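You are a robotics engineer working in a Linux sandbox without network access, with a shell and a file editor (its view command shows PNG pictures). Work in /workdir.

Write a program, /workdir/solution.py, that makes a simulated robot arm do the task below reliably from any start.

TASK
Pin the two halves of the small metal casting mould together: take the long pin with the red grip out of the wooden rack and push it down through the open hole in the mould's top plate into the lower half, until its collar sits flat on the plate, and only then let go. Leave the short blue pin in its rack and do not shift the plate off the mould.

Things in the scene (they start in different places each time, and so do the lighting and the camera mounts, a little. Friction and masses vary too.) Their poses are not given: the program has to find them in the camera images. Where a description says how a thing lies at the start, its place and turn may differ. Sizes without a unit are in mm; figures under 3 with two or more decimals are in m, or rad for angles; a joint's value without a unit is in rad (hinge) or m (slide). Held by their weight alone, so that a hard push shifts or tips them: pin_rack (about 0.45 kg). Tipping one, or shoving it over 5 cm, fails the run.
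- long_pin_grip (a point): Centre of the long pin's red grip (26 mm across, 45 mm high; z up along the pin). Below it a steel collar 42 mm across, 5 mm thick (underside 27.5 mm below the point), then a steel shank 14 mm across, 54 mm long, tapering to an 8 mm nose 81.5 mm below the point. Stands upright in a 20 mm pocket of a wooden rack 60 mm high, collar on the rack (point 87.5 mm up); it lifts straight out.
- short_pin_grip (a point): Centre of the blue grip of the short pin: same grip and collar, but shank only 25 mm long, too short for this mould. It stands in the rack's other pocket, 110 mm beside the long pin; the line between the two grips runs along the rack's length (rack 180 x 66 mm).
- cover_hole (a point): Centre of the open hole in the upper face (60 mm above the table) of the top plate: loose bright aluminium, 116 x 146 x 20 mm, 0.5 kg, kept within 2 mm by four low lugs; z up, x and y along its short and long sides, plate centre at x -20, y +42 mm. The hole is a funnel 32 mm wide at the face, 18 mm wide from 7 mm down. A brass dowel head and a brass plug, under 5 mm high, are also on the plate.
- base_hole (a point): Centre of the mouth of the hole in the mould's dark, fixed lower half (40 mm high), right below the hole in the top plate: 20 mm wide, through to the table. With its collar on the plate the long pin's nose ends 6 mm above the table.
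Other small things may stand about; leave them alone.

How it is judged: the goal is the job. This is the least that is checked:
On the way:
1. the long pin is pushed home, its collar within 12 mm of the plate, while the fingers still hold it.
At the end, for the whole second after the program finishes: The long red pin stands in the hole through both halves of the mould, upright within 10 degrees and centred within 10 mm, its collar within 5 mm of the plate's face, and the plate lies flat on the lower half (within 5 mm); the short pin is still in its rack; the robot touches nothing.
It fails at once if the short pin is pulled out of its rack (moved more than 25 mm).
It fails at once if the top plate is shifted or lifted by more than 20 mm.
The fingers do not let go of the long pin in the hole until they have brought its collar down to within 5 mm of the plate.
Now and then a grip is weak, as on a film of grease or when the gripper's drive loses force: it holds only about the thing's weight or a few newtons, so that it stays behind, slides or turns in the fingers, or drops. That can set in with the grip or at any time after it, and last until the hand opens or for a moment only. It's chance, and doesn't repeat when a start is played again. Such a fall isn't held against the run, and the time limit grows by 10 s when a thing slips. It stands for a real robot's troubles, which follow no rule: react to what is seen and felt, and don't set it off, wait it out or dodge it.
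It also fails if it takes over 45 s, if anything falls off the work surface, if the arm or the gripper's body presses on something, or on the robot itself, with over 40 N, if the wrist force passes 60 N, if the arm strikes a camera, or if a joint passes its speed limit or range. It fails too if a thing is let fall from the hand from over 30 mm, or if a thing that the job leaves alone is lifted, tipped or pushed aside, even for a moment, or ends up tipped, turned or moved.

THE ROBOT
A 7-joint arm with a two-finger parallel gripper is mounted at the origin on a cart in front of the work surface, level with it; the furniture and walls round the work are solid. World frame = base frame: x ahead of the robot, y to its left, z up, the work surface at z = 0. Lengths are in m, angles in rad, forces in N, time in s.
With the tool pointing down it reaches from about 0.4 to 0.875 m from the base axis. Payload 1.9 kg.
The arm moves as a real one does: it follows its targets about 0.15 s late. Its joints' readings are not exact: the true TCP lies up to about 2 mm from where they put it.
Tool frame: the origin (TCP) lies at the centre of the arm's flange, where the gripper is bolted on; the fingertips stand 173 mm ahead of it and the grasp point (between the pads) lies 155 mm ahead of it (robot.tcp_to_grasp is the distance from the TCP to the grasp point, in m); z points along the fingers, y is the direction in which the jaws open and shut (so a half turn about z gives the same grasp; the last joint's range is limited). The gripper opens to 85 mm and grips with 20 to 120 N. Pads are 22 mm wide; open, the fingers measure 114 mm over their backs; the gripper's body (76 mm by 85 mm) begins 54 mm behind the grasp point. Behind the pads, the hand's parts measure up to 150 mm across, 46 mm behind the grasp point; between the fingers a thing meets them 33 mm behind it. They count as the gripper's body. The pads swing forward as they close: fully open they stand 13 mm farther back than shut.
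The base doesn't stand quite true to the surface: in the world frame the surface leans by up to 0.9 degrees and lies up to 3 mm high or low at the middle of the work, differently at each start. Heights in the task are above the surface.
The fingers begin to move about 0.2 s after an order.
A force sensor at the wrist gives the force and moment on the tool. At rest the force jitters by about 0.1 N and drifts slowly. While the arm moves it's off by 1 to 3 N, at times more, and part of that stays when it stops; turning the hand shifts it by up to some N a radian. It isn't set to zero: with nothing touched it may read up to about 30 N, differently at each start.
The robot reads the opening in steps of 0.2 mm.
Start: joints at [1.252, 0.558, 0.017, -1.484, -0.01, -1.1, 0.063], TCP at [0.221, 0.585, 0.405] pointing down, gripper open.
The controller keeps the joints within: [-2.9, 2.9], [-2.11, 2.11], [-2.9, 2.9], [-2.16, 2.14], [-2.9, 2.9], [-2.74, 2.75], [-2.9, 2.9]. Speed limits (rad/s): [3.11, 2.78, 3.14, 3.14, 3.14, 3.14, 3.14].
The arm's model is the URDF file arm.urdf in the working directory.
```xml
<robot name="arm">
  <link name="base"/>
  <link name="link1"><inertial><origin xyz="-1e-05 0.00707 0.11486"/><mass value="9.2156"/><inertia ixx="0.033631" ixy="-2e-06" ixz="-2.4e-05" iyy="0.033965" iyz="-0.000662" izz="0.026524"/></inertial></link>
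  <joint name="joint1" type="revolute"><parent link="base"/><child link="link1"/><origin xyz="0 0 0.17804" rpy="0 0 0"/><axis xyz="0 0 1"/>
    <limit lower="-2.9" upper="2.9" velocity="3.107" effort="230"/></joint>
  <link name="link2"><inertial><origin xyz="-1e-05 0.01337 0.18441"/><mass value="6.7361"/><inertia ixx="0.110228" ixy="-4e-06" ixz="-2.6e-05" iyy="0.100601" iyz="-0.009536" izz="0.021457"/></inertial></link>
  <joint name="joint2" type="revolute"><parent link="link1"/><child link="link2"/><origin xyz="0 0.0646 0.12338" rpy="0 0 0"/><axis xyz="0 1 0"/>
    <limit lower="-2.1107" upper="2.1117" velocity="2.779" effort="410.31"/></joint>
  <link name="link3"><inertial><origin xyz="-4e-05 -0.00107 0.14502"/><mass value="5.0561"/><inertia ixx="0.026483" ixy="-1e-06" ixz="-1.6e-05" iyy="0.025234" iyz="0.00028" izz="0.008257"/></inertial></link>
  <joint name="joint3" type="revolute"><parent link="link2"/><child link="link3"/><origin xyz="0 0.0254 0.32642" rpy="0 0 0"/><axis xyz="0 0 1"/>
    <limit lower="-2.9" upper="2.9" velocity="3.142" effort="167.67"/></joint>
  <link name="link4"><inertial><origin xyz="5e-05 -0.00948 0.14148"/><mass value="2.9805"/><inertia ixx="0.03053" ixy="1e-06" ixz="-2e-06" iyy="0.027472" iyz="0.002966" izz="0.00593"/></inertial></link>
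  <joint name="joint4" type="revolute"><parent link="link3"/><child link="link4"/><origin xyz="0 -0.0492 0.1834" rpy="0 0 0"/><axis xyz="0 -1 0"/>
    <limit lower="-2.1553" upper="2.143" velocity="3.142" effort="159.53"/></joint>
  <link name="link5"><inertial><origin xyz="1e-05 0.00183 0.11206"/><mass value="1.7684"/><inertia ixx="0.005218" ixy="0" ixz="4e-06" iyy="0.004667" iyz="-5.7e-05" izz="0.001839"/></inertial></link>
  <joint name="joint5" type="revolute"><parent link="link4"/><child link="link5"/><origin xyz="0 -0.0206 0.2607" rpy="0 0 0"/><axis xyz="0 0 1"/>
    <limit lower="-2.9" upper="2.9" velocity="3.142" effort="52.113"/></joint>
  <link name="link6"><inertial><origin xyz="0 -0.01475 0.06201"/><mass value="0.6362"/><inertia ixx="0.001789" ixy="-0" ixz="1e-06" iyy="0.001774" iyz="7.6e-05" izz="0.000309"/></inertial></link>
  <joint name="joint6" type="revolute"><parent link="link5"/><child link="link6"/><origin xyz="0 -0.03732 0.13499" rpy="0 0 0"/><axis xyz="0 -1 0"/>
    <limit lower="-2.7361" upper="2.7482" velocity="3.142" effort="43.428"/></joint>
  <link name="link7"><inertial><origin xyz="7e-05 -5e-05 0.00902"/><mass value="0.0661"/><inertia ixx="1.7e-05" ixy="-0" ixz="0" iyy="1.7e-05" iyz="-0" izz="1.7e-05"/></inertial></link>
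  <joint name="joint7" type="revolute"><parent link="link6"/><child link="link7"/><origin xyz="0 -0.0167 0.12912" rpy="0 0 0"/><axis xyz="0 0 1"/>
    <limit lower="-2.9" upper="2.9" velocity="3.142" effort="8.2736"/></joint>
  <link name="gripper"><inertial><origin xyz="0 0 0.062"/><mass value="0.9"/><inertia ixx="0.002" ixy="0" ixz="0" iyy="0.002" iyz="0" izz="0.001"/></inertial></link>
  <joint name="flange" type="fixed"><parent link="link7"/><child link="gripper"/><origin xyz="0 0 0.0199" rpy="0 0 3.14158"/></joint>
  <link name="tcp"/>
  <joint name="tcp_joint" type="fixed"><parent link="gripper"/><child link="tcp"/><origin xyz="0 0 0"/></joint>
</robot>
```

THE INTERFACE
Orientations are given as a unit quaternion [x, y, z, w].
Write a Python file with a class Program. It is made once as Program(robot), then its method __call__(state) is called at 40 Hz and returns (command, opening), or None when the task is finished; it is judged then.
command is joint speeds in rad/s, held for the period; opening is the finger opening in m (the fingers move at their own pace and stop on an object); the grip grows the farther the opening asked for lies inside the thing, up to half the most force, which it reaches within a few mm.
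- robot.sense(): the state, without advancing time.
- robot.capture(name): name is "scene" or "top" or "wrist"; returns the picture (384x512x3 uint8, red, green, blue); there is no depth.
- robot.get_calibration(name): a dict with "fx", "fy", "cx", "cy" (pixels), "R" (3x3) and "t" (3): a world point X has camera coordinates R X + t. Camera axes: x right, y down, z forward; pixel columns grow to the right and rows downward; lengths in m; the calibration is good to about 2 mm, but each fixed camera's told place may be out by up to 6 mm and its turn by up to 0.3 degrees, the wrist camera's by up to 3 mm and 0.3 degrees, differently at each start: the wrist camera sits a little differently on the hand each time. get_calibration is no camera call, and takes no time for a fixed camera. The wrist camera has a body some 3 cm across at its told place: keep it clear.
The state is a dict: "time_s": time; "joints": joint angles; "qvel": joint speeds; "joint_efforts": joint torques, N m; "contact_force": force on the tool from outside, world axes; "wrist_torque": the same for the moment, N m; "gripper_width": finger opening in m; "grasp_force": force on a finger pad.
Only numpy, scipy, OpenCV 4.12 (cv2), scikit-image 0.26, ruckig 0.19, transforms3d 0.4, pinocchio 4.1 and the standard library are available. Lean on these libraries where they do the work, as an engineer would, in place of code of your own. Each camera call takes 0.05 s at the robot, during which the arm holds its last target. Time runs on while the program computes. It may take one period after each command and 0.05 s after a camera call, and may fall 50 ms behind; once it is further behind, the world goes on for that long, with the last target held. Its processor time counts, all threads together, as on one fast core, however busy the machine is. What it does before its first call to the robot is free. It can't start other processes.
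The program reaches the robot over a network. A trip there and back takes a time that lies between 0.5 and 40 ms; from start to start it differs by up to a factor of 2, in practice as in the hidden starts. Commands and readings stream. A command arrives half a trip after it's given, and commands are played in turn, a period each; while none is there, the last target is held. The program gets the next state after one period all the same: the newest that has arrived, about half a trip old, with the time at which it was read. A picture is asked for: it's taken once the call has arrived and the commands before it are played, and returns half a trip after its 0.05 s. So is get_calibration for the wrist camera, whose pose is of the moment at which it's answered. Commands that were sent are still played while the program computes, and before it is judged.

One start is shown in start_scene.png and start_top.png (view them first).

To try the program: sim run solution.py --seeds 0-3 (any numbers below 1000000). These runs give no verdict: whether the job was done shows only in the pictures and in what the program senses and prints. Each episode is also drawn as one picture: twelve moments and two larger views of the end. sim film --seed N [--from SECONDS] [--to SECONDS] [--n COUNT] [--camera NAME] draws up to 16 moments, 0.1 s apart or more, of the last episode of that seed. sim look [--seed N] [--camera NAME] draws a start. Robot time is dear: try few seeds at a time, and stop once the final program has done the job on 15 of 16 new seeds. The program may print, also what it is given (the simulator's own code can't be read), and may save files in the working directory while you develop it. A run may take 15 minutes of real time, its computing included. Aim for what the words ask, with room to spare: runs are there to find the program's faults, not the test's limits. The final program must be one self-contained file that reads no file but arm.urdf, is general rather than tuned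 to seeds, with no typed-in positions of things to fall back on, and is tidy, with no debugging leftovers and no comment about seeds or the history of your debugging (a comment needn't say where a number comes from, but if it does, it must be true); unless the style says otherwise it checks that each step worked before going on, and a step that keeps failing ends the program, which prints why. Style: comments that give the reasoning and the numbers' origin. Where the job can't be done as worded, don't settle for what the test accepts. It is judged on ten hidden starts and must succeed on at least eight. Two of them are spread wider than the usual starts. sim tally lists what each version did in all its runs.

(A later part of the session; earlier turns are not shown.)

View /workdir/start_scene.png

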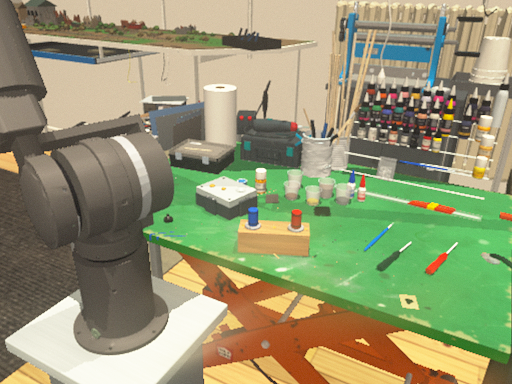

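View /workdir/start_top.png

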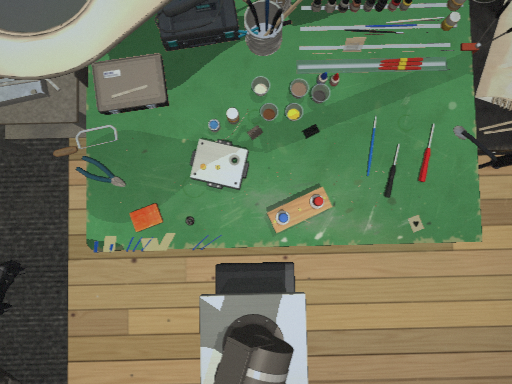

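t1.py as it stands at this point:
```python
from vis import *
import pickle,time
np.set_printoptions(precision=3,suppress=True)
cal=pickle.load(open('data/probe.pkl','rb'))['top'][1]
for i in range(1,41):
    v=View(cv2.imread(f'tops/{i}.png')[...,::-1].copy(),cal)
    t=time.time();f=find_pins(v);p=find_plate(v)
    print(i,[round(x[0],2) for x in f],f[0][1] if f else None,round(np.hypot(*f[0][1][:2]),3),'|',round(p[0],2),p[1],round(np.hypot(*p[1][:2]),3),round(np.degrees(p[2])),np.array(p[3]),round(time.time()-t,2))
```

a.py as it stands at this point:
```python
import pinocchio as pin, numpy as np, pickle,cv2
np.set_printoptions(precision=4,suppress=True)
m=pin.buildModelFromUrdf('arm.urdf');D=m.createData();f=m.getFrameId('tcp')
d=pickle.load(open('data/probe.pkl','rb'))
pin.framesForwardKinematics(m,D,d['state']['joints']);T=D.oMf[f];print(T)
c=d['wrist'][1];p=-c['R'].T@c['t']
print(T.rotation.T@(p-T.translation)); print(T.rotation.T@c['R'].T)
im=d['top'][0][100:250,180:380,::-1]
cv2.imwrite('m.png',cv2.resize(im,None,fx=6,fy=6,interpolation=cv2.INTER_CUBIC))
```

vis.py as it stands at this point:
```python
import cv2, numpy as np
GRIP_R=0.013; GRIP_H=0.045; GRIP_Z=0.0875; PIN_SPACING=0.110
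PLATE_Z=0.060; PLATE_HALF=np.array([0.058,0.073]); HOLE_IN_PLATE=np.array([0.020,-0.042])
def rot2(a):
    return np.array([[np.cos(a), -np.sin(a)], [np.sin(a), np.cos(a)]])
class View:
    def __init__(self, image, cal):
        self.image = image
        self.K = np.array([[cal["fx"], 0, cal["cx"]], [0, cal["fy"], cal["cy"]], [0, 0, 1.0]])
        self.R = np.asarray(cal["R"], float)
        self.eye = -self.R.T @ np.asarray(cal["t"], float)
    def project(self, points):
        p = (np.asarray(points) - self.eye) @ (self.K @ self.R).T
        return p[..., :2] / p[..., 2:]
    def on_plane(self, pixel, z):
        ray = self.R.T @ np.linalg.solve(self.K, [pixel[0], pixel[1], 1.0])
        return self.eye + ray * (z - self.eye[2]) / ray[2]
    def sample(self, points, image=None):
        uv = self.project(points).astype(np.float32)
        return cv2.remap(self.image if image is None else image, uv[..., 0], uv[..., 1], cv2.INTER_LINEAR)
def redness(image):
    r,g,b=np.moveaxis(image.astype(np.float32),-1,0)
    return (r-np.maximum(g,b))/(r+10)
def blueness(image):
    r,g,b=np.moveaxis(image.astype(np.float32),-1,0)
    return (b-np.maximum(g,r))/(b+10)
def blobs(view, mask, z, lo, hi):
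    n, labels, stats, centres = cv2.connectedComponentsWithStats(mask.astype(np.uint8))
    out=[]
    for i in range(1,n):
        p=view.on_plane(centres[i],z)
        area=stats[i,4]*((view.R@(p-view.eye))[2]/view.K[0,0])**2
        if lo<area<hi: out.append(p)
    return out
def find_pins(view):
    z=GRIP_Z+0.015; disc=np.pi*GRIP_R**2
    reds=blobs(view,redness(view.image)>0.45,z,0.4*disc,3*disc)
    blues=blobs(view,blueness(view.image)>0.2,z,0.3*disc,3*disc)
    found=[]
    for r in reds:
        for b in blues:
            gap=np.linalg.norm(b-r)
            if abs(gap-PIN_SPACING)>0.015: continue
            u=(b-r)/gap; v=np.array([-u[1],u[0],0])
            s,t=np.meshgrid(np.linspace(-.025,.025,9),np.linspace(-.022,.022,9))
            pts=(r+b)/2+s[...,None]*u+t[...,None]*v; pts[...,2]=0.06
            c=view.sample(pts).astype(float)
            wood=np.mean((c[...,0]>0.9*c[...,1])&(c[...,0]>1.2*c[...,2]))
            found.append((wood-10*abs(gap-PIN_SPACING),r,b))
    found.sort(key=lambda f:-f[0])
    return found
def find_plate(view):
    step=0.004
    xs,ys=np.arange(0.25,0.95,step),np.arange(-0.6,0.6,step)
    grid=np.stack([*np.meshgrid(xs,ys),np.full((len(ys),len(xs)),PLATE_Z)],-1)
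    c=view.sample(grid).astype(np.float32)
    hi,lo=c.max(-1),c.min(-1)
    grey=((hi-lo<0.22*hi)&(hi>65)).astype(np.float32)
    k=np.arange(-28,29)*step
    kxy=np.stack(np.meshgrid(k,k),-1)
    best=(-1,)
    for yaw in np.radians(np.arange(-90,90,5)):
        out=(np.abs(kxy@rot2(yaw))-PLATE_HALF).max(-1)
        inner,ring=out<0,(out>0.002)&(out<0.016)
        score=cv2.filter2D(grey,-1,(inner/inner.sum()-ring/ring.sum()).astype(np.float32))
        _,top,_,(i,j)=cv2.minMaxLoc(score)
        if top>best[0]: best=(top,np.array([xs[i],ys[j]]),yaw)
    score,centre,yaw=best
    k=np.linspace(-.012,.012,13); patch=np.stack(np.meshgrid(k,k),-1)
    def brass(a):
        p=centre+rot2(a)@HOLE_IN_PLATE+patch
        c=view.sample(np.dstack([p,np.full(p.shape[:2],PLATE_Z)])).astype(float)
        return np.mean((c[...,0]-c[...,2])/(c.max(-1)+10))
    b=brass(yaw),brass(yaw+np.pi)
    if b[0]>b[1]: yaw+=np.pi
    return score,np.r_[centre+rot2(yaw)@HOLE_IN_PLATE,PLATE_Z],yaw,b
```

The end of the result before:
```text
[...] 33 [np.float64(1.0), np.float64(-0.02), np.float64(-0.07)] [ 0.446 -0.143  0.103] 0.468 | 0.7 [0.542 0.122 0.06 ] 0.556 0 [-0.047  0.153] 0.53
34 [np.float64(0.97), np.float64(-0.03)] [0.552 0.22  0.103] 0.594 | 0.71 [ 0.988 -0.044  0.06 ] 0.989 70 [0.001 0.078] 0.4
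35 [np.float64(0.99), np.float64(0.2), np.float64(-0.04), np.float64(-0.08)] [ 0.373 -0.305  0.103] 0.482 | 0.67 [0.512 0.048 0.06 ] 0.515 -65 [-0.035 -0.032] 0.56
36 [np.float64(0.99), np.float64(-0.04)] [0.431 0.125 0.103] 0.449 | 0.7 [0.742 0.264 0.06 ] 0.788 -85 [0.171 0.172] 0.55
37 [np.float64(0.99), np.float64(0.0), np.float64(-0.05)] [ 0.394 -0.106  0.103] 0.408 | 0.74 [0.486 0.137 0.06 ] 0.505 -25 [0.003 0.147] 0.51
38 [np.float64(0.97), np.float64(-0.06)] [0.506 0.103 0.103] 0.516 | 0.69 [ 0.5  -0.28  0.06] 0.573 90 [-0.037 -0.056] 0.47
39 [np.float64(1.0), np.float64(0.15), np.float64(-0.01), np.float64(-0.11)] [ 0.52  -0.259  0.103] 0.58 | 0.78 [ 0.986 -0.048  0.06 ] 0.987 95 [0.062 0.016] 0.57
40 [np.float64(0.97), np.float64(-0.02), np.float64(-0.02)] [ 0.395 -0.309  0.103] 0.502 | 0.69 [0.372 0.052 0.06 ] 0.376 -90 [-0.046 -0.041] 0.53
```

```bash
cd /workdir; python - <<'E'
s=open('vis.py').read()
a=s.index('def find_plate'); b=s.index('    score,centre,yaw=best')
s=s[:a]+'''def find_plate(view):
    step=0.003
    c=view.image.astype(np.float32); hi,lo=c.max(-1),c.min(-1)
    layers=np.dstack([(hi-lo<0.25*hi)&(hi>50), np.log(lo+10)]).astype(np.float32)
    k=np.arange(-170,171)*step
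    grid=np.stack(np.meshgrid(k,k),-1)
    nx,ny=np.round(PLATE_HALF/step).astype(int)
    best=(-1,)
    for yaw in np.radians(np.arange(-90,90,5)):
        xy=grid@rot2(yaw).T+[0.6,0]
        grey,light=cv2.split(view.sample(np.dstack([xy,np.full(xy.shape[:2],PLATE_Z)]),layers))
        sides=[]
        for axis,half,box in ((1,nx,(1,2*ny-5)),(0,ny,(2*nx-5,1))):
            strip=cv2.blur(light,box)
            sides+=[np.roll(strip,s*(half-2),axis)-np.roll(strip,s*(half+2),axis) for s in (1,-1)]
        score=np.clip(np.min(sides,0),0,1)*cv2.blur(grey,(2*nx-1,2*ny-1))**2
        _,top,_,(i,j)=cv2.minMaxLoc(cv2.blur(score,(3,3)))
        if top>best[0]: best=(top,xy[j,i],yaw)
'''+s[b:]
open('vis.py','w').write(s)
E
python t1.py | cut -d'|' -f2
cat > a.py <<'E'
import pinocchio as pin, numpy as np
m=pin.buildModelFromUrdf('arm.urdf');D=m.createData();f=m.getFrameId('tcp')
for q2 in np.arange(0.1,1.0,0.1):
    q=np.array([0,q2,0,-2.13,0,-(np.pi-q2-2.13),0]);pin.framesForwardKinematics(m,D,q);T=D.oMf[f];print(q2,np.hypot(*T.translation[:2]),T.translation[2],T.rotation[2,2])
E
python a.py
```

```text
 0.33 [0.524 0.063 0.06 ] 0.528 0 [0.076 0.282] 0.73
 0.53 [ 0.558 -0.215  0.06 ] 0.598 -25 [0.027 0.222] 0.67
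 0.48 [0.535 0.078 0.06 ] 0.54 -20 [0.009 0.203] 0.66
 0.43 [ 0.495 -0.207  0.06 ] 0.536 -20 [0.039 0.131] 0.71
 0.5 [0.463 0.021 0.06 ] 0.463 -25 [0.045 0.094] 0.71
 0.47 [ 0.483 -0.156  0.06 ] 0.508 -10 [-0.01   0.106] 0.72
 0.35 [0.447 0.013 0.06 ] 0.448 10 [-0.002  0.118] 0.71
 0.51 [ 0.481 -0.218  0.06 ] 0.528 -5 [0.068 0.12 ] 0.71
 0.5 [0.518 0.117 0.06 ] 0.531 20 [0.049 0.243] 0.74
 0.59 [ 0.587 -0.246  0.06 ] 0.636 15 [0.051 0.186] 0.63
 0.42 [ 0.407 -0.291  0.06 ] 0.5 -25 [0.041 0.24 ] 0.68
 0.53 [0.488 0.089 0.06 ] 0.496 -20 [-0.012  0.128] 0.69
 0.36 [0.529 0.079 0.06 ] 0.535 -35 [-0.001  0.182] 0.76
 0.4 [0.564 0.12  0.06 ] 0.577 5 [0.027 0.23 ] 0.74
 0.34 [ 0.388 -0.369  0.06 ] 0.536 -15 [0.029 0.096] 0.75
 0.54 [0.443 0.166 0.06 ] 0.473 20 [0.032 0.157] 0.68
 0.41 [ 0.523 -0.276  0.06 ] 0.591 10 [0.081 0.203] 0.73
 0.59 [0.492 0.051 0.06 ] 0.495 5 [0.042 0.225] 0.69
 0.51 [0.488 0.015 0.06 ] 0.488 0 [0.021 0.159] 0.77
 0.43 [0.439 0.194 0.06 ] 0.48 20 [0.046 0.249] 0.79
 0.59 [ 0.446 -0.2    0.06 ] 0.489 -20 [0.027 0.17 ] 0.73
 0.56 [0.526 0.03  0.06 ] 0.527 15 [0.019 0.146] 0.73
 0.65 [ 0.477 -0.16   0.06 ] 0.503 -20 [0.081 0.268] 0.67
 0.46 [0.431 0.144 0.06 ] 0.455 -20 [-0.023  0.185] 0.7
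 0.61 [ 0.396 -0.368  0.06 ] 0.54 10 [0.07  0.232] 0.73
 0.54 [ 0.501 -0.216  0.06 ] 0.546 -20 [-0.021  0.132] 0.7
 0.61 [0.479 0.031 0.06 ] 0.48 -20 [0.025 0.224] 0.69
 0.53 [ 0.574 -0.138  0.06 ] 0.59 25 [-0.033  0.163] 0.68
 0.56 [ 0.521 -0.306  0.06 ] 0.604 -10 [0.072 0.227] 0.71
 0.65 [ 0.405 -0.267  0.06 ] 0.485 -25 [-0.007  0.19 ] 0.71
 0.48 [ 0.381 -0.181  0.06 ] 0.422 -10 [0.033 0.141] 0.78
 0.39 [0.478 0.209 0.06 ] 0.522 5 [-0.034  0.129] 0.72
 0.57 [0.542 0.126 0.06 ] 0.556 0 [-0.046  0.155] 0.68
 0.46 [ 0.544 -0.253  0.06 ] 0.6 20 [0.029 0.125] 0.66
 0.44 [0.569 0.075 0.06 ] 0.573 20 [0.016 0.149] 0.69
 0.45 [ 0.431 -0.24   0.06 ] 0.493 20 [0.033 0.144] 0.65
 0.5 [0.485 0.14  0.06 ] 0.505 -25 [0.004 0.15 ] 0.74
 0.36 [ 0.479 -0.318  0.06 ] 0.575 0 [0.003 0.134] 0.74
 0.55 [0.457 0.085 0.06 ] 0.465 -15 [0.02  0.122] 0.69
 0.4 [0.428 0.052 0.06 ] 0.431 -10 [-0.005  0.146] 0.69
0.1 0.3652513229624445 0.41731781868667683 -1.0
0.2 0.38978293551872734 0.3796866972832472 -1.0
0.30000000000000004 0.4104594869077423 0.3397846023315567 -1.0
0.4 0.4270686627740043 0.2980102223744836 -1.0
0.5 0.43944068997282 0.25478095320778504 -1.0
0.6 0.44744947271671165 0.21052872739927778 -1.0
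0.7000000000000001 0.45101352971201125 0.16569569856139946 -1.0
0.8 0.4500966335176088 0.1207298234984692 -1.0
0.9 0.44470810219620166 0.07608038637037381 -1.0
```

```bash
cd /workdir; cat > probe2.py <<'E'
exec(open('/workdir/vis.py').read())
import pinocchio as pin, pickle, os
from scipy.interpolate import CubicSpline
np.set_printoptions(precision=4,suppress=True)
DT=0.025
def down(yaw):
    c,s=np.cos(yaw),np.sin(yaw); return np.array([[c,s,0],[s,-c,0],[0,0,-1.]])
class Program:
    def __init__(s,robot):
        s.r=robot; s.m=pin.buildModelFromUrdf('arm.urdf'); s.d=s.m.createData(); s.f=s.m.getFrameId('tcp')
        s.st=robot.sense(); s.q=s.st['joints'].copy(); s.open=0.085; s.g=s.run(); s.log=[]; s.views={}
    def fk(s,q):
        pin.framesForwardKinematics(s.m,s.d,q); T=s.d.oMf[s.f]; return T.translation+T.rotation[:,2]*.1547,T.rotation.copy()
    def ik(s,p,R,q):
        q=q.copy(); p=p-R[:,2]*.1547
        for i in range(50):
            J=pin.computeFrameJacobian(s.m,s.d,q,s.f,pin.LOCAL_WORLD_ALIGNED); pin.framesForwardKinematics(s.m,s.d,q); T=s.d.oMf[s.f]
            e=np.r_[p-T.translation,pin.log3(R@T.rotation.T)]
            if np.linalg.norm(e)<1e-6: break
            J[:,2]=0
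            q+=J.T@np.linalg.solve(J@J.T+1e-6*np.eye(6),e)
        return q
    def move(s,p,yaw,T):
        p0,R0=s.fk(s.q); y0=np.arctan2(R0[1,0],R0[0,0]); qs=[s.q]
        for u in np.linspace(0,1,21)[1:]: qs.append(s.ik(p0+(p-p0)*u,down(y0+(yaw-y0)*u),qs[-1]))
        sp=CubicSpline(np.linspace(0,1,21),qs); n=int(T/DT)
        for u in np.arange(1,n+1)/n:
            q=sp(u**3*(10-15*u+6*u*u)); v=(q-s.q)/DT; s.q=q; yield v
    def wait(s,T):
        for i in range(int(T/DT)): yield np.zeros(7)
    def look(s,name,cam='wrist'):
        im=s.r.capture(cam); c=s.r.get_calibration(cam); s.views[name]=(im,c,s.r.sense(),s.q.copy()); return View(im,c)
    def run(s):
        v=s.look('top','top'); _,red,blue=find_pins(v)[0]; _,hole,yaw,_=find_plate(v); print(red,hole,yaw)
        def over(p,yaw): 
            x=p-down(yaw)@[.08,-.022,0]; x[2]=.17; x[:2]*=max(1,.45/np.hypot(*x[:2])); return x
        A,B=np.pi/2,-np.pi/2
        yield from s.move(over(hole,A),A,2.0); yield from s.wait(.5); s.look('holeA')
        yield from s.move(over(hole,B),B,2.2); yield from s.wait(.5); s.look('holeB')
        yield from s.move(over(red,B),B,1.2); yield from s.wait(.5); v=s.look('pinB')
        c=blobs(v,redness(v.image)>.45,.11,2e-4,2e-3); red=min(c,key=lambda p:np.linalg.norm(p-red)); print(red)
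        red[2]=.17
        yield from s.move(red,B,.8); red[2]=.092
        yield from s.move(red,B,1.0); yield from s.wait(.4); s.look('pre')
        s.open=0.015; yield from s.wait(1.2); s.look('grasp')
        yield from s.move(red+[0,0,.075],B,1.2); yield from s.wait(.5); s.look('lift')
        yield from s.move(np.r_[hole[:2],.167],B,1.5); yield from s.wait(.5); s.look('hover'); s.look('hover_scene','scene'); s.look('hover_top','top')
        pickle.dump((s.views,s.log),open('data/p2_%d.pkl'%len(os.listdir('data')),'wb'))
    def __call__(s,st):
        s.st=st; s.log.append((st,s.q.copy(),s.open))
        v=next(s.g,None)
        return None if v is None else (v,s.open)
E
sim run probe2.py --seeds 1-2; ls data
```

```text
seed 1: ran (16.22 s, 0.48 s of it while the program computed)
  peaks (forces smoothed over 0.04 s; joint_speed as a share of its limit): {'wrist_N': 18.47, 'joint_speed': 0.91}
  printed:
    [ 0.5572 -0.2344  0.1025] [0.5013 0.0538 0.06  ] -0.08726646259971647
    [ 0.567  -0.2431  0.11  ]
seed 2: ran (16.21 s, 0.47 s of it while the program computed)
  peaks (forces smoothed over 0.04 s; joint_speed as a share of its limit): {'wrist_N': 19.35, 'joint_speed': 0.88}
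  printed:
    [ 0.4635 -0.0366  0.1025] [ 0.558  -0.2154  0.06  ] -0.4363323129985824
    [ 0.4606 -0.0362  0.11  ]
seed 1 drawn, picture: /workdir/pics/film_3_1.png
seed 2 drawn, picture: /workdir/pics/film_3_2.png
2 run
p2_1.pkl
p2_2.pkl
probe.pkl
```

```bash
cd /workdir; python -c "
import cv2,numpy as np,pickle
ims=[]
for k in (1,2):
    v,log=pickle.load(open(f'data/p2_{k}.pkl','rb'))
    ims+=[v[n][0][...,::-1] for n in ('holeA','holeB','pinB','pre','lift','hover')]
cv2.imwrite('m.png',np.vstack([np.hstack(ims[i*3:i*3+3]) for i in range(4)]))
np.set_printoptions(precision=2,suppress=True,linewidth=200)
for st,q,o in log[::6]: print(round(st['time_s'],2),st['contact_force'],st['wrist_torque'],round(st['gripper_width'],4),round(st['grasp_force'],1),(st['joints']-q)*1000)
"
```

View /workdir/m.png

```text
0.0 [ 1.15 -7.58 -3.41] [-0.08  0.02 -0.09] 0.0854 0.0 [0. 0. 0. 0. 0. 0. 0.]
0.68 [ 1.3  -7.42 -3.51] [-0.07  0.03 -0.1 ] 0.0854 0.0 [ 2.89  2.91  0.    5.99 -0.01 -3.3   4.2 ]
0.83 [ 0.38 -6.31 -2.95] [ 0.01  0.05 -0.08] 0.085 0.0 [ 19.2   18.35   0.05  38.87  -0.1  -18.72  23.04]
0.98 [ 1.51 -7.29 -3.45] [-0.04  0.05 -0.08] 0.085 0.0 [ 42.72  35.08   0.04  71.9   -0.45 -35.62  54.53]
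1.13 [-0.98 -6.02 -4.24] [-0.03  0.07 -0.09] 0.085 0.0 [ 74.66  48.47   0.04 103.04  -1.05 -51.55  96.28]
1.28 [ 1.68 -5.47 -2.54] [-0.03  0.04 -0.08] 0.085 0.0 [114.34  52.5    0.03 116.55  -1.71 -60.16 144.33]
1.43 [ 5.88 -4.11 -6.5 ] [-0.05  0.05 -0.1 ] 0.085 0.0 [156.9   41.37   0.01 105.39  -2.2  -58.86 192.81]
1.58 [ 0.29 -4.22 -6.  ] [-0.09  0.03 -0.08] 0.085 0.0 [190.54  16.37  -0.02  71.36  -2.22 -48.6  229.37]
1.73 [ 0.79 -6.4  -5.16] [-0.1   0.01 -0.07] 0.085 0.0 [198.98 -13.58  -0.05  25.53  -1.68 -32.2  238.12]
1.88 [ 0.96 -5.    0.49] [-0.1  -0.06 -0.08] 0.085 0.0 [176.08 -41.61  -0.06 -15.57  -0.78 -14.   213.24]
2.03 [ 0.96 -6.72 -3.81] [-0.16  0.03 -0.07] 0.085 0.0 [132.78 -49.1   -0.08 -49.38   0.13  -0.5  165.04]
2.18 [ 3.76 -6.21 -4.15] [-0.14 -0.01 -0.07] 0.085 0.0 [ 84.87 -41.14  -0.08 -49.12   0.77   8.57 109.35]
2.33 [ 1.97 -8.   -2.92] [-0.16 -0.01 -0.08] 0.085 0.0 [ 42.94 -26.64  -0.07 -34.64   1.11  11.51  58.14]
2.48 [ 2.3  -7.57 -4.19] [-0.13 -0.   -0.04] 0.085 0.0 [ 13.4  -13.19  -0.06 -17.37   1.2    7.11  20.13]
2.63 [ 1.8  -7.12 -3.22] [-0.1  -0.   -0.06] 0.085 0.0 [ 2.61 -5.81 -0.03 -5.33  1.21  2.82  3.81]
2.78 [ 1.46 -6.83 -3.09] [-0.09 -0.   -0.05] 0.085 0.0 [ 1.7  -3.52 -0.02 -1.83  1.21  1.24  0.61]
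2.93 [ 1.16 -7.01 -3.35] [-0.08  0.01 -0.05] 0.085 0.0 [ 1.24 -2.34 -0.02 -0.52  1.21  0.61  0.09]
3.13 [ 1.11 -6.96 -3.2 ] [-0.1   0.   -0.04] 0.085 0.0 [ 0.39 -1.48 -0.02  0.17  1.21  0.24 -0.38]
3.28 [ 1.48 -6.84 -3.51] [-0.09 -0.   -0.04] 0.085 0.0 [ -1.77  -0.84  -0.02   1.2    1.21  -0.25 -22.38]
3.43 [ 1.67 -7.13 -2.94] [-0.12  0.02 -0.06] 0.085 0.0 [ -9.38   1.01  -0.02   4.61   1.18  -1.82 -74.82]
3.58 [ 1.02 -7.85 -4.87] [-0.09  0.01 -0.08] 0.085 0.0 [ -21.64    4.59   -0.04   11.22    1.14   -4.85 -152.99]
3.73 [ 2.79 -6.96 -3.92] [-0.09 -0.04 -0.08] 0.085 0.0 [ -30.71    9.7    -0.03   20.61    1.06   -9.15 -238.92]
3.88 [ 0.28 -8.16 -4.31] [-0.07  0.02 -0.1 ] 0.085 0.0 [ -38.5    12.21   -0.03   23.04    1.    -10.98 -318.22]
4.03 [ 0.47 -5.57 -4.72] [-0.07  0.04 -0.12] 0.085 0.0 [ -44.62   12.09   -0.03   23.41    0.92  -11.17 -379.68]
4.18 [-0.54 -8.27 -3.32] [-0.05  0.05 -0.12] 0.085 0.0 [ -48.31   11.4    -0.02   22.36    0.85  -10.71 -415.48]
4.33 [-0.57 -8.65 -1.41] [-0.03  0.06 -0.1 ] 0.085 0.0 [ -49.01   10.18   -0.02   20.28    0.8    -9.79 -421.26]
4.48 [-0.61 -6.29 -2.52] [ 0.01  0.06 -0.11] 0.085 0.0 [ -46.57    8.75   -0.02   17.77    0.76   -8.69 -396.26]
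4.63 [ 2.8  -6.59 -3.27] [ 0.03  0.04 -0.07] 0.085 0.0 [ -41.24    7.46   -0.02   15.46    0.74   -7.67 -343.33]
4.78 [-0.62 -7.58 -3.78] [ 0.04  0.01 -0.03] 0.085 0.0 [ -33.73    6.54   -0.01   13.76    0.73   -6.91 -268.98]
4.93 [-1.28 -6.33 -3.44] [ 0.03  0.01 -0.02] 0.085 0.0 [ -25.14    6.04   -0.01   12.79    0.73   -6.47 -183.25]
5.08 [-1.41 -5.12 -3.45] [ 0.03 -0.01  0.  ] 0.085 0.0 [-16.86   5.87  -0.01  12.4    0.73  -6.3  -99.75]
5.23 [-0.1  -4.67 -3.84] [ 0.04 -0.    0.02] 0.085 0.0 [-10.63   5.85  -0.01  12.32   0.73  -6.26 -35.58]
5.38 [-0.78 -6.27 -3.95] [ 0.02 -0.01  0.01] 0.085 0.0 [-6.68  4.53 -0.02  8.58  0.73 -3.81 -7.24]
5.53 [-0.27 -5.92 -3.02] [ 0.03 -0.01  0.02] 0.085 0.0 [-3.12  0.95 -0.02  4.11  0.73 -1.98 -1.43]
5.68 [-0.76 -5.53 -3.68] [ 0.05 -0.02  0.02] 0.085 0.0 [-1.06 -0.62 -0.02  2.2   0.7  -1.01 -0.36]
5.89 [-0.74 -5.95 -3.55] [0.02 0.01 0.01] 0.085 0.0 [ 0.32 -0.95 -0.02  1.14 -0.99 -0.42  0.32]
6.04 [-0.58 -6.12 -3.18] [ 0.03 -0.    0.  ] 0.085 0.0 [21.96 -0.07 -0.02  2.55 -1.   -0.96 21.81]
6.19 [-0.83 -2.98 -3.28] [0.09 0.01 0.01] 0.085 0.0 [72.44 -0.19  0.05  2.44 -0.99 -0.83 63.51]
6.34 [-2.19 -4.87 -5.03] [ 0.09 -0.02  0.02] 0.085 0.0 [117.52  -7.35   0.04 -10.14  -0.92   4.71 107.7 ]
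6.49 [-0.53 -6.55 -5.15] [0.05 0.01 0.03] 0.085 0.0 [136.47 -26.02  -0.01 -43.76  -0.66  20.6  127.56]
6.64 [-1.31 -7.37 -3.35] [ 0.01 -0.03  0.02] 0.085 0.0 [119.19 -36.93  -0.04 -61.15  -0.34  28.53 113.54]
6.79 [-2.11 -6.68 -5.56] [-0.03 -0.05  0.01] 0.085 0.0 [ 77.16 -32.29  -0.07 -55.77  -0.08  26.62  75.47]
6.94 [-1.31 -6.04 -2.87] [-0.07 -0.02  0.02] 0.085 0.0 [ 31.72 -18.26  -0.08 -32.37   0.02  16.3   32.69]
7.09 [-0.55 -6.21 -3.54] [-0.03 -0.02  0.01] 0.085 0.0 [  6.78  -7.46  -0.05 -11.     0.03   5.68   7.19]
7.24 [-0.63 -6.19 -3.75] [ 0.04 -0.01  0.01] 0.085 0.0 [ 2.95 -4.11 -0.02 -3.74  0.05  2.14  1.38]
7.39 [-0.8  -6.24 -3.34] [ 0.01 -0.02  0.03] 0.085 0.0 [ 2.09 -2.76 -0.02 -1.35  0.05  0.97  0.33]
7.59 [-0.89 -5.94 -3.42] [ 0.02 -0.02  0.03] 0.085 0.0 [ 0.83 -1.66 -0.01 -0.18  0.05  0.4   0.13]
7.74 [-0.86 -5.96 -2.53] [ 0.02 -0.01  0.04] 0.085 0.0 [  9.82  -7.05  -0.   -10.26   0.12   4.95   9.13]
7.89 [-0.85 -4.76 -3.86] [0.07 0.01 0.03] 0.085 0.0 [ 31.88 -21.74   0.02 -36.41   0.35  16.93  29.74]
8.04 [-1.94 -4.71 -4.53] [ 0.04 -0.    0.01] 0.085 0.0 [ 41.33 -30.5    0.   -54.11   0.63  25.84  40.11]
8.19 [-0.52 -4.63 -4.59] [ 0.   -0.02  0.03] 0.085 0.0 [ 29.76 -24.22  -0.02 -45.59   0.83  22.48  30.98]
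8.34 [-0.41 -7.36 -3.8 ] [-0.03 -0.02  0.03] 0.085 0.0 [  8.54  -7.55  -0.04 -16.33  -0.84   8.98  11.68]
8.49 [-0.23 -5.78 -3.8 ] [ 0.02 -0.01  0.02] 0.085 0.0 [ 0.04 -2.46 -0.02 -0.85 -0.77 -0.92  1.97]
8.64 [-0.93 -5.73 -2.99] [ 0.02 -0.01  0.01] 0.085 0.0 [ -0.06 -12.39  -0.01   7.7   -0.39 -19.52  -0.04]
8.79 [ 0.95 -6.3  -2.97] [-0.   -0.08  0.03] 0.085 0.0 [ -0.07 -23.22  -0.    21.36   0.4  -34.86  -0.76]
8.94 [-1.77 -5.53 -4.67] [ 0.02 -0.    0.03] 0.085 0.0 [ -0.07 -27.62   0.    19.87   1.48 -40.68  -1.64]
9.09 [-0.94 -5.98 -4.43] [ 0.04 -0.01  0.03] 0.085 0.0 [ -0.07 -23.28   0.02  12.89   2.01 -34.19  -2.43]
9.24 [ 0.21 -5.6  -3.2 ] [ 0.05 -0.01  0.03] 0.085 0.0 [ -0.08 -12.36   0.02   6.4    0.45 -18.78  -1.79]
9.39 [-0.9  -5.94 -4.25] [ 0.03 -0.02  0.01] 0.085 0.0 [-0.09 -2.82  0.01  2.04  0.04 -4.83 -0.84]
9.54 [-0.36 -5.8  -3.45] [ 0.04 -0.01  0.02] 0.085 0.0 [-0.08 -1.59  0.01  1.01 -0.12 -0.74 -0.41]
9.69 [-0.26 -5.82 -3.29] [ 0.03 -0.    0.03] 0.085 0.0 [-0.09 -1.6   0.01  0.74 -0.12 -0.09 -0.21]
9.89 [-0.31 -5.94 -3.23] [ 0.02 -0.01  0.03] 0.085 0.0 [-0.08 -1.6   0.01  0.6  -0.12  0.01 -0.09]
10.04 [-0.34 -6.02 -3.54] [ 0.   -0.01  0.02] 0.0827 0.0 [-0.08 -1.6   0.01  0.56 -0.12  0.01 -0.05]
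10.19 [-0.46 -5.75 -3.36] [ 0.01 -0.02  0.01] 0.0622 0.0 [-0.08 -1.6   0.01  0.57 -0.12  0.01 -0.03]
10.34 [-0.37 -5.83 -3.37] [ 0.03 -0.01  0.02] 0.0395 0.0 [-0.08 -1.6   0.01  0.56 -0.12  0.01 -0.01]
10.49 [-0.39 -4.91 12.37] [0.18 0.22 0.02] 0.0248 58.9 [-0.06 -1.89 -0.03  0.6  -0.18  0.01 -0.01]
10.64 [-0.34 -4.73 15.22] [0.2  0.28 0.02] 0.0248 59.1 [-0.06 -1.86 -0.03  0.62 -0.18  0.01 -0.  ]
10.79 [-0.32 -4.65 15.31] [0.21 0.28 0.01] 0.0248 59.1 [-0.06 -1.86 -0.02  0.62 -0.18  0.01 -0.  ]
10.94 [-0.38 -4.58 15.36] [0.22 0.29 0.02] 0.0248 59.1 [-0.06 -1.86 -0.02  0.62 -0.18  0.01 -0.  ]
11.14 [-0.26 -4.56 15.24] [0.2  0.28 0.03] 0.0248 59.1 [-0.06 -1.29 -0.02  0.43 -0.21  0.78  0.02]
11.29 [-0.15 -4.66 15.31] [0.21 0.29 0.01] 0.0248 59.1 [-0.06  5.33 -0.03 -1.88 -0.49  9.7   0.24]
11.44 [-0.48 -6.74 -5.22] [ 0.02 -0.03  0.01] 0.0245 58.8 [-0.08 19.91  0.02 -8.11 -1.05 25.92  0.77]
11.59 [-1.86 -5.7  -5.43] [-0.02 -0.05  0.05] 0.0245 58.9 [ -0.09  26.49   0.01 -17.46  -1.92  32.84   1.48]
11.74 [ 0.24 -6.97 -3.76] [ 0.03 -0.03  0.03] 0.0245 58.9 [ -0.06  22.05   0.01 -15.81  -2.78  34.08   2.18]
11.89 [-1.01 -4.71 -2.84] [ 0.02 -0.03  0.02] 0.0245 58.9 [ -0.06  15.42   0.   -12.    -3.43  28.64   1.87]
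12.04 [ 0.38 -5.82 -4.19] [ 0.03 -0.02  0.02] 0.0245 58.9 [-0.06  7.94 -0.   -7.05 -3.78 17.41  1.03]
12.19 [-0.89 -5.44 -3.71] [ 0.04 -0.01  0.02] 0.0245 58.9 [-0.06  1.33 -0.   -2.01 -3.85  5.79  0.49]
12.34 [-0.35 -6.06 -4.35] [ 0.04 -0.01  0.02] 0.0245 58.9 [-0.06 -0.59 -0.   -0.04 -3.85  0.98  0.23]
12.49 [-0.61 -5.83 -3.95] [ 0.01 -0.03  0.03] 0.0245 58.9 [-0.06 -0.59  0.    0.28 -1.32  0.13  0.11]
12.64 [-0.64 -5.85 -4.04] [ 0.02 -0.    0.02] 0.0245 58.9 [-0.06 -0.59 -0.    0.43 -0.73  0.01  0.06]
12.84 [-0.52 -5.73 -4.13] [ 0.03 -0.01  0.02] 0.0245 58.9 [-0.54 -0.27 -0.    1.12 -0.36 -0.31 -0.45]
12.99 [-0.1  -6.33 -4.16] [ 0.03 -0.03  0.02] 0.0245 58.9 [-11.14   5.24   0.    14.76  -0.27  -7.   -11.15]
13.14 [ 0.17 -5.34 -3.01] [-0.06 -0.06  0.03] 0.0245 58.9 [-35.33  17.45  -0.05  45.49  -0.44 -20.9  -30.24]
13.29 [ 0.47 -4.98 -4.61] [-0.02 -0.    0.03] 0.0245 58.9 [-58.36  28.39  -0.03  60.98  -0.71 -29.12 -54.15]
13.44 [-2.57 -8.48 -5.15] [-0.02 -0.04  0.03] 0.0245 58.9 [-81.05  32.57  -0.03  69.64  -1.07 -33.07 -77.55]
13.59 [-1.86 -7.85 -5.56] [ 0.01 -0.01  0.02] 0.0245 58.9 [-95.97  28.63  -0.02  63.22  -1.41 -29.91 -92.76]
13.74 [ 1.14 -6.78 -3.18] [ 0.04 -0.    0.03] 0.0245 59.0 [-95.57  19.17  -0.    46.54  -1.66 -22.16 -93.5 ]
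13.89 [-0.07 -7.75 -4.74] [0.07 0.   0.  ] 0.0245 59.0 [-77.88   9.02   0.01  28.23  -0.03 -13.8  -77.67]
14.04 [-0.25 -6.27 -3.27] [0.1  0.01 0.03] 0.0245 59.0 [-48.17   1.76   0.02  14.63  -0.09  -7.6  -49.96]
14.19 [ 1.13 -6.09 -2.28] [0.09 0.   0.02] 0.0245 58.9 [-18.01  -1.9    0.02   6.66  -0.11  -3.55 -20.69]
14.34 [-1.   -5.64 -4.01] [0.03 0.   0.01] 0.0245 59.0 [-2.96 -2.18 -0.    2.36 -0.12 -1.28 -4.34]
14.49 [-0.69 -5.79 -4.52] [ 0.03 -0.    0.  ] 0.0245 58.9 [-1.43 -2.18 -0.02  1.24 -0.13 -0.53 -0.74]
14.64 [-0.68 -5.77 -4.42] [ 0.03 -0.01  0.02] 0.0245 58.9 [-1.43 -2.18 -0.02  0.84 -0.13 -0.25 -0.13]
```

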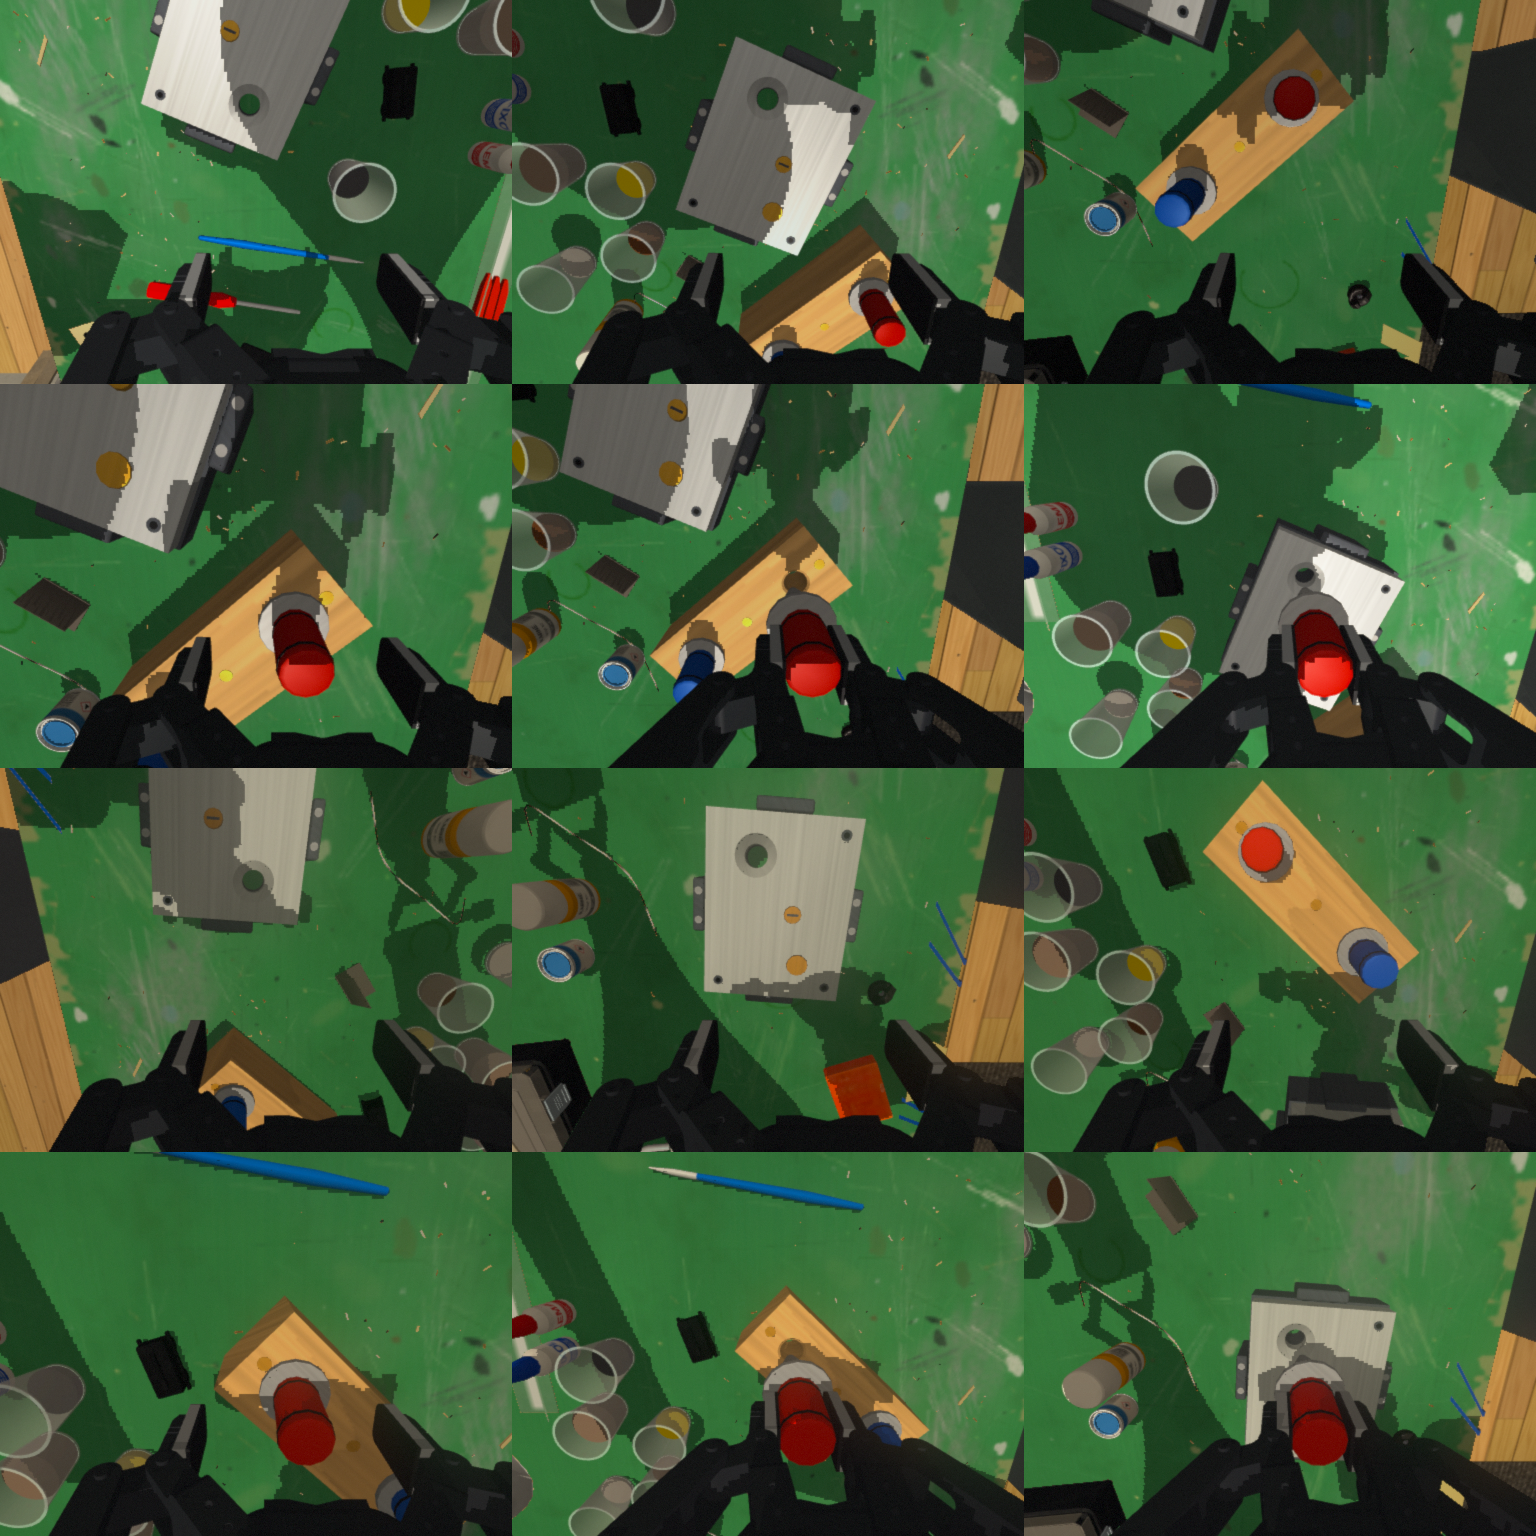

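```bash
cd /workdir; cat > a.py <<'E'
import cv2,numpy as np,pickle,pinocchio as pin
np.set_printoptions(precision=4,suppress=True,linewidth=200)
m=pin.buildModelFromUrdf('arm.urdf');D=m.createData();f=m.getFrameId('tcp')
ims=[]
for k in (1,2):
    v,log=pickle.load(open(f'data/p2_{k}.pkl','rb'))
    for n,(r,c) in (('holeB',(20,180)),('pre',(170,220)),('hover',(170,220))):
        im=v[n][0][r:r+160,c:c+160,::-1]; im=(255*(im/255.)**.6).astype(np.uint8)
        ims.append(cv2.resize(im,None,fx=3.5,fy=3.5,interpolation=cv2.INTER_CUBIC))
    for n in ('holeA','holeB','pinB','pre','grasp','lift','hover'):
        c=v[n][1];pin.framesForwardKinematics(m,D,v[n][2]['joints']);T=D.oMf[f]
        print(n,1000*T.rotation.T@(-c['R'].T@c['t']-T.translation),pin.log3(T.rotation.T@c['R'].T))
cv2.imwrite('m.png',np.vstack([np.hstack(ims[i*3:i*3+3]) for i in range(2)]))
E
python a.py
```

View /workdir/m.png

```text
holeA [ 80.427  -22.1224  30.592 ] [-0.2513 -0.2505  1.557 ]
holeB [ 80.4257 -22.1229  30.5924] [-0.2513 -0.2505  1.557 ]
pinB [ 80.4261 -22.1234  30.5931] [-0.2513 -0.2505  1.557 ]
pre [ 80.4245 -22.1233  30.5929] [-0.2513 -0.2505  1.557 ]
grasp [ 80.4262 -22.1225  30.5924] [-0.2513 -0.2505  1.557 ]
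lift [ 80.4266 -22.1226  30.5929] [-0.2513 -0.2505  1.557 ]
hover [ 80.4267 -22.1226  30.5929] [-0.2513 -0.2505  1.557 ]
holeA [ 80.4319 -22.1248  30.6   ] [-0.2513 -0.2505  1.557 ]
holeB [ 80.4332 -22.1238  30.6   ] [-0.2513 -0.2505  1.557 ]
pinB [ 80.4323 -22.1253  30.5998] [-0.2513 -0.2505  1.557 ]
pre [ 80.432  -22.1245  30.6004] [-0.2513 -0.2505  1.557 ]
grasp [ 80.4316 -22.1257  30.5978] [-0.2513 -0.2505  1.557 ]
lift [ 80.4333 -22.124   30.5987] [-0.2513 -0.2505  1.557 ]
hover [ 80.4323 -22.1245  30.6002] [-0.2513 -0.2505  1.557 ]
```

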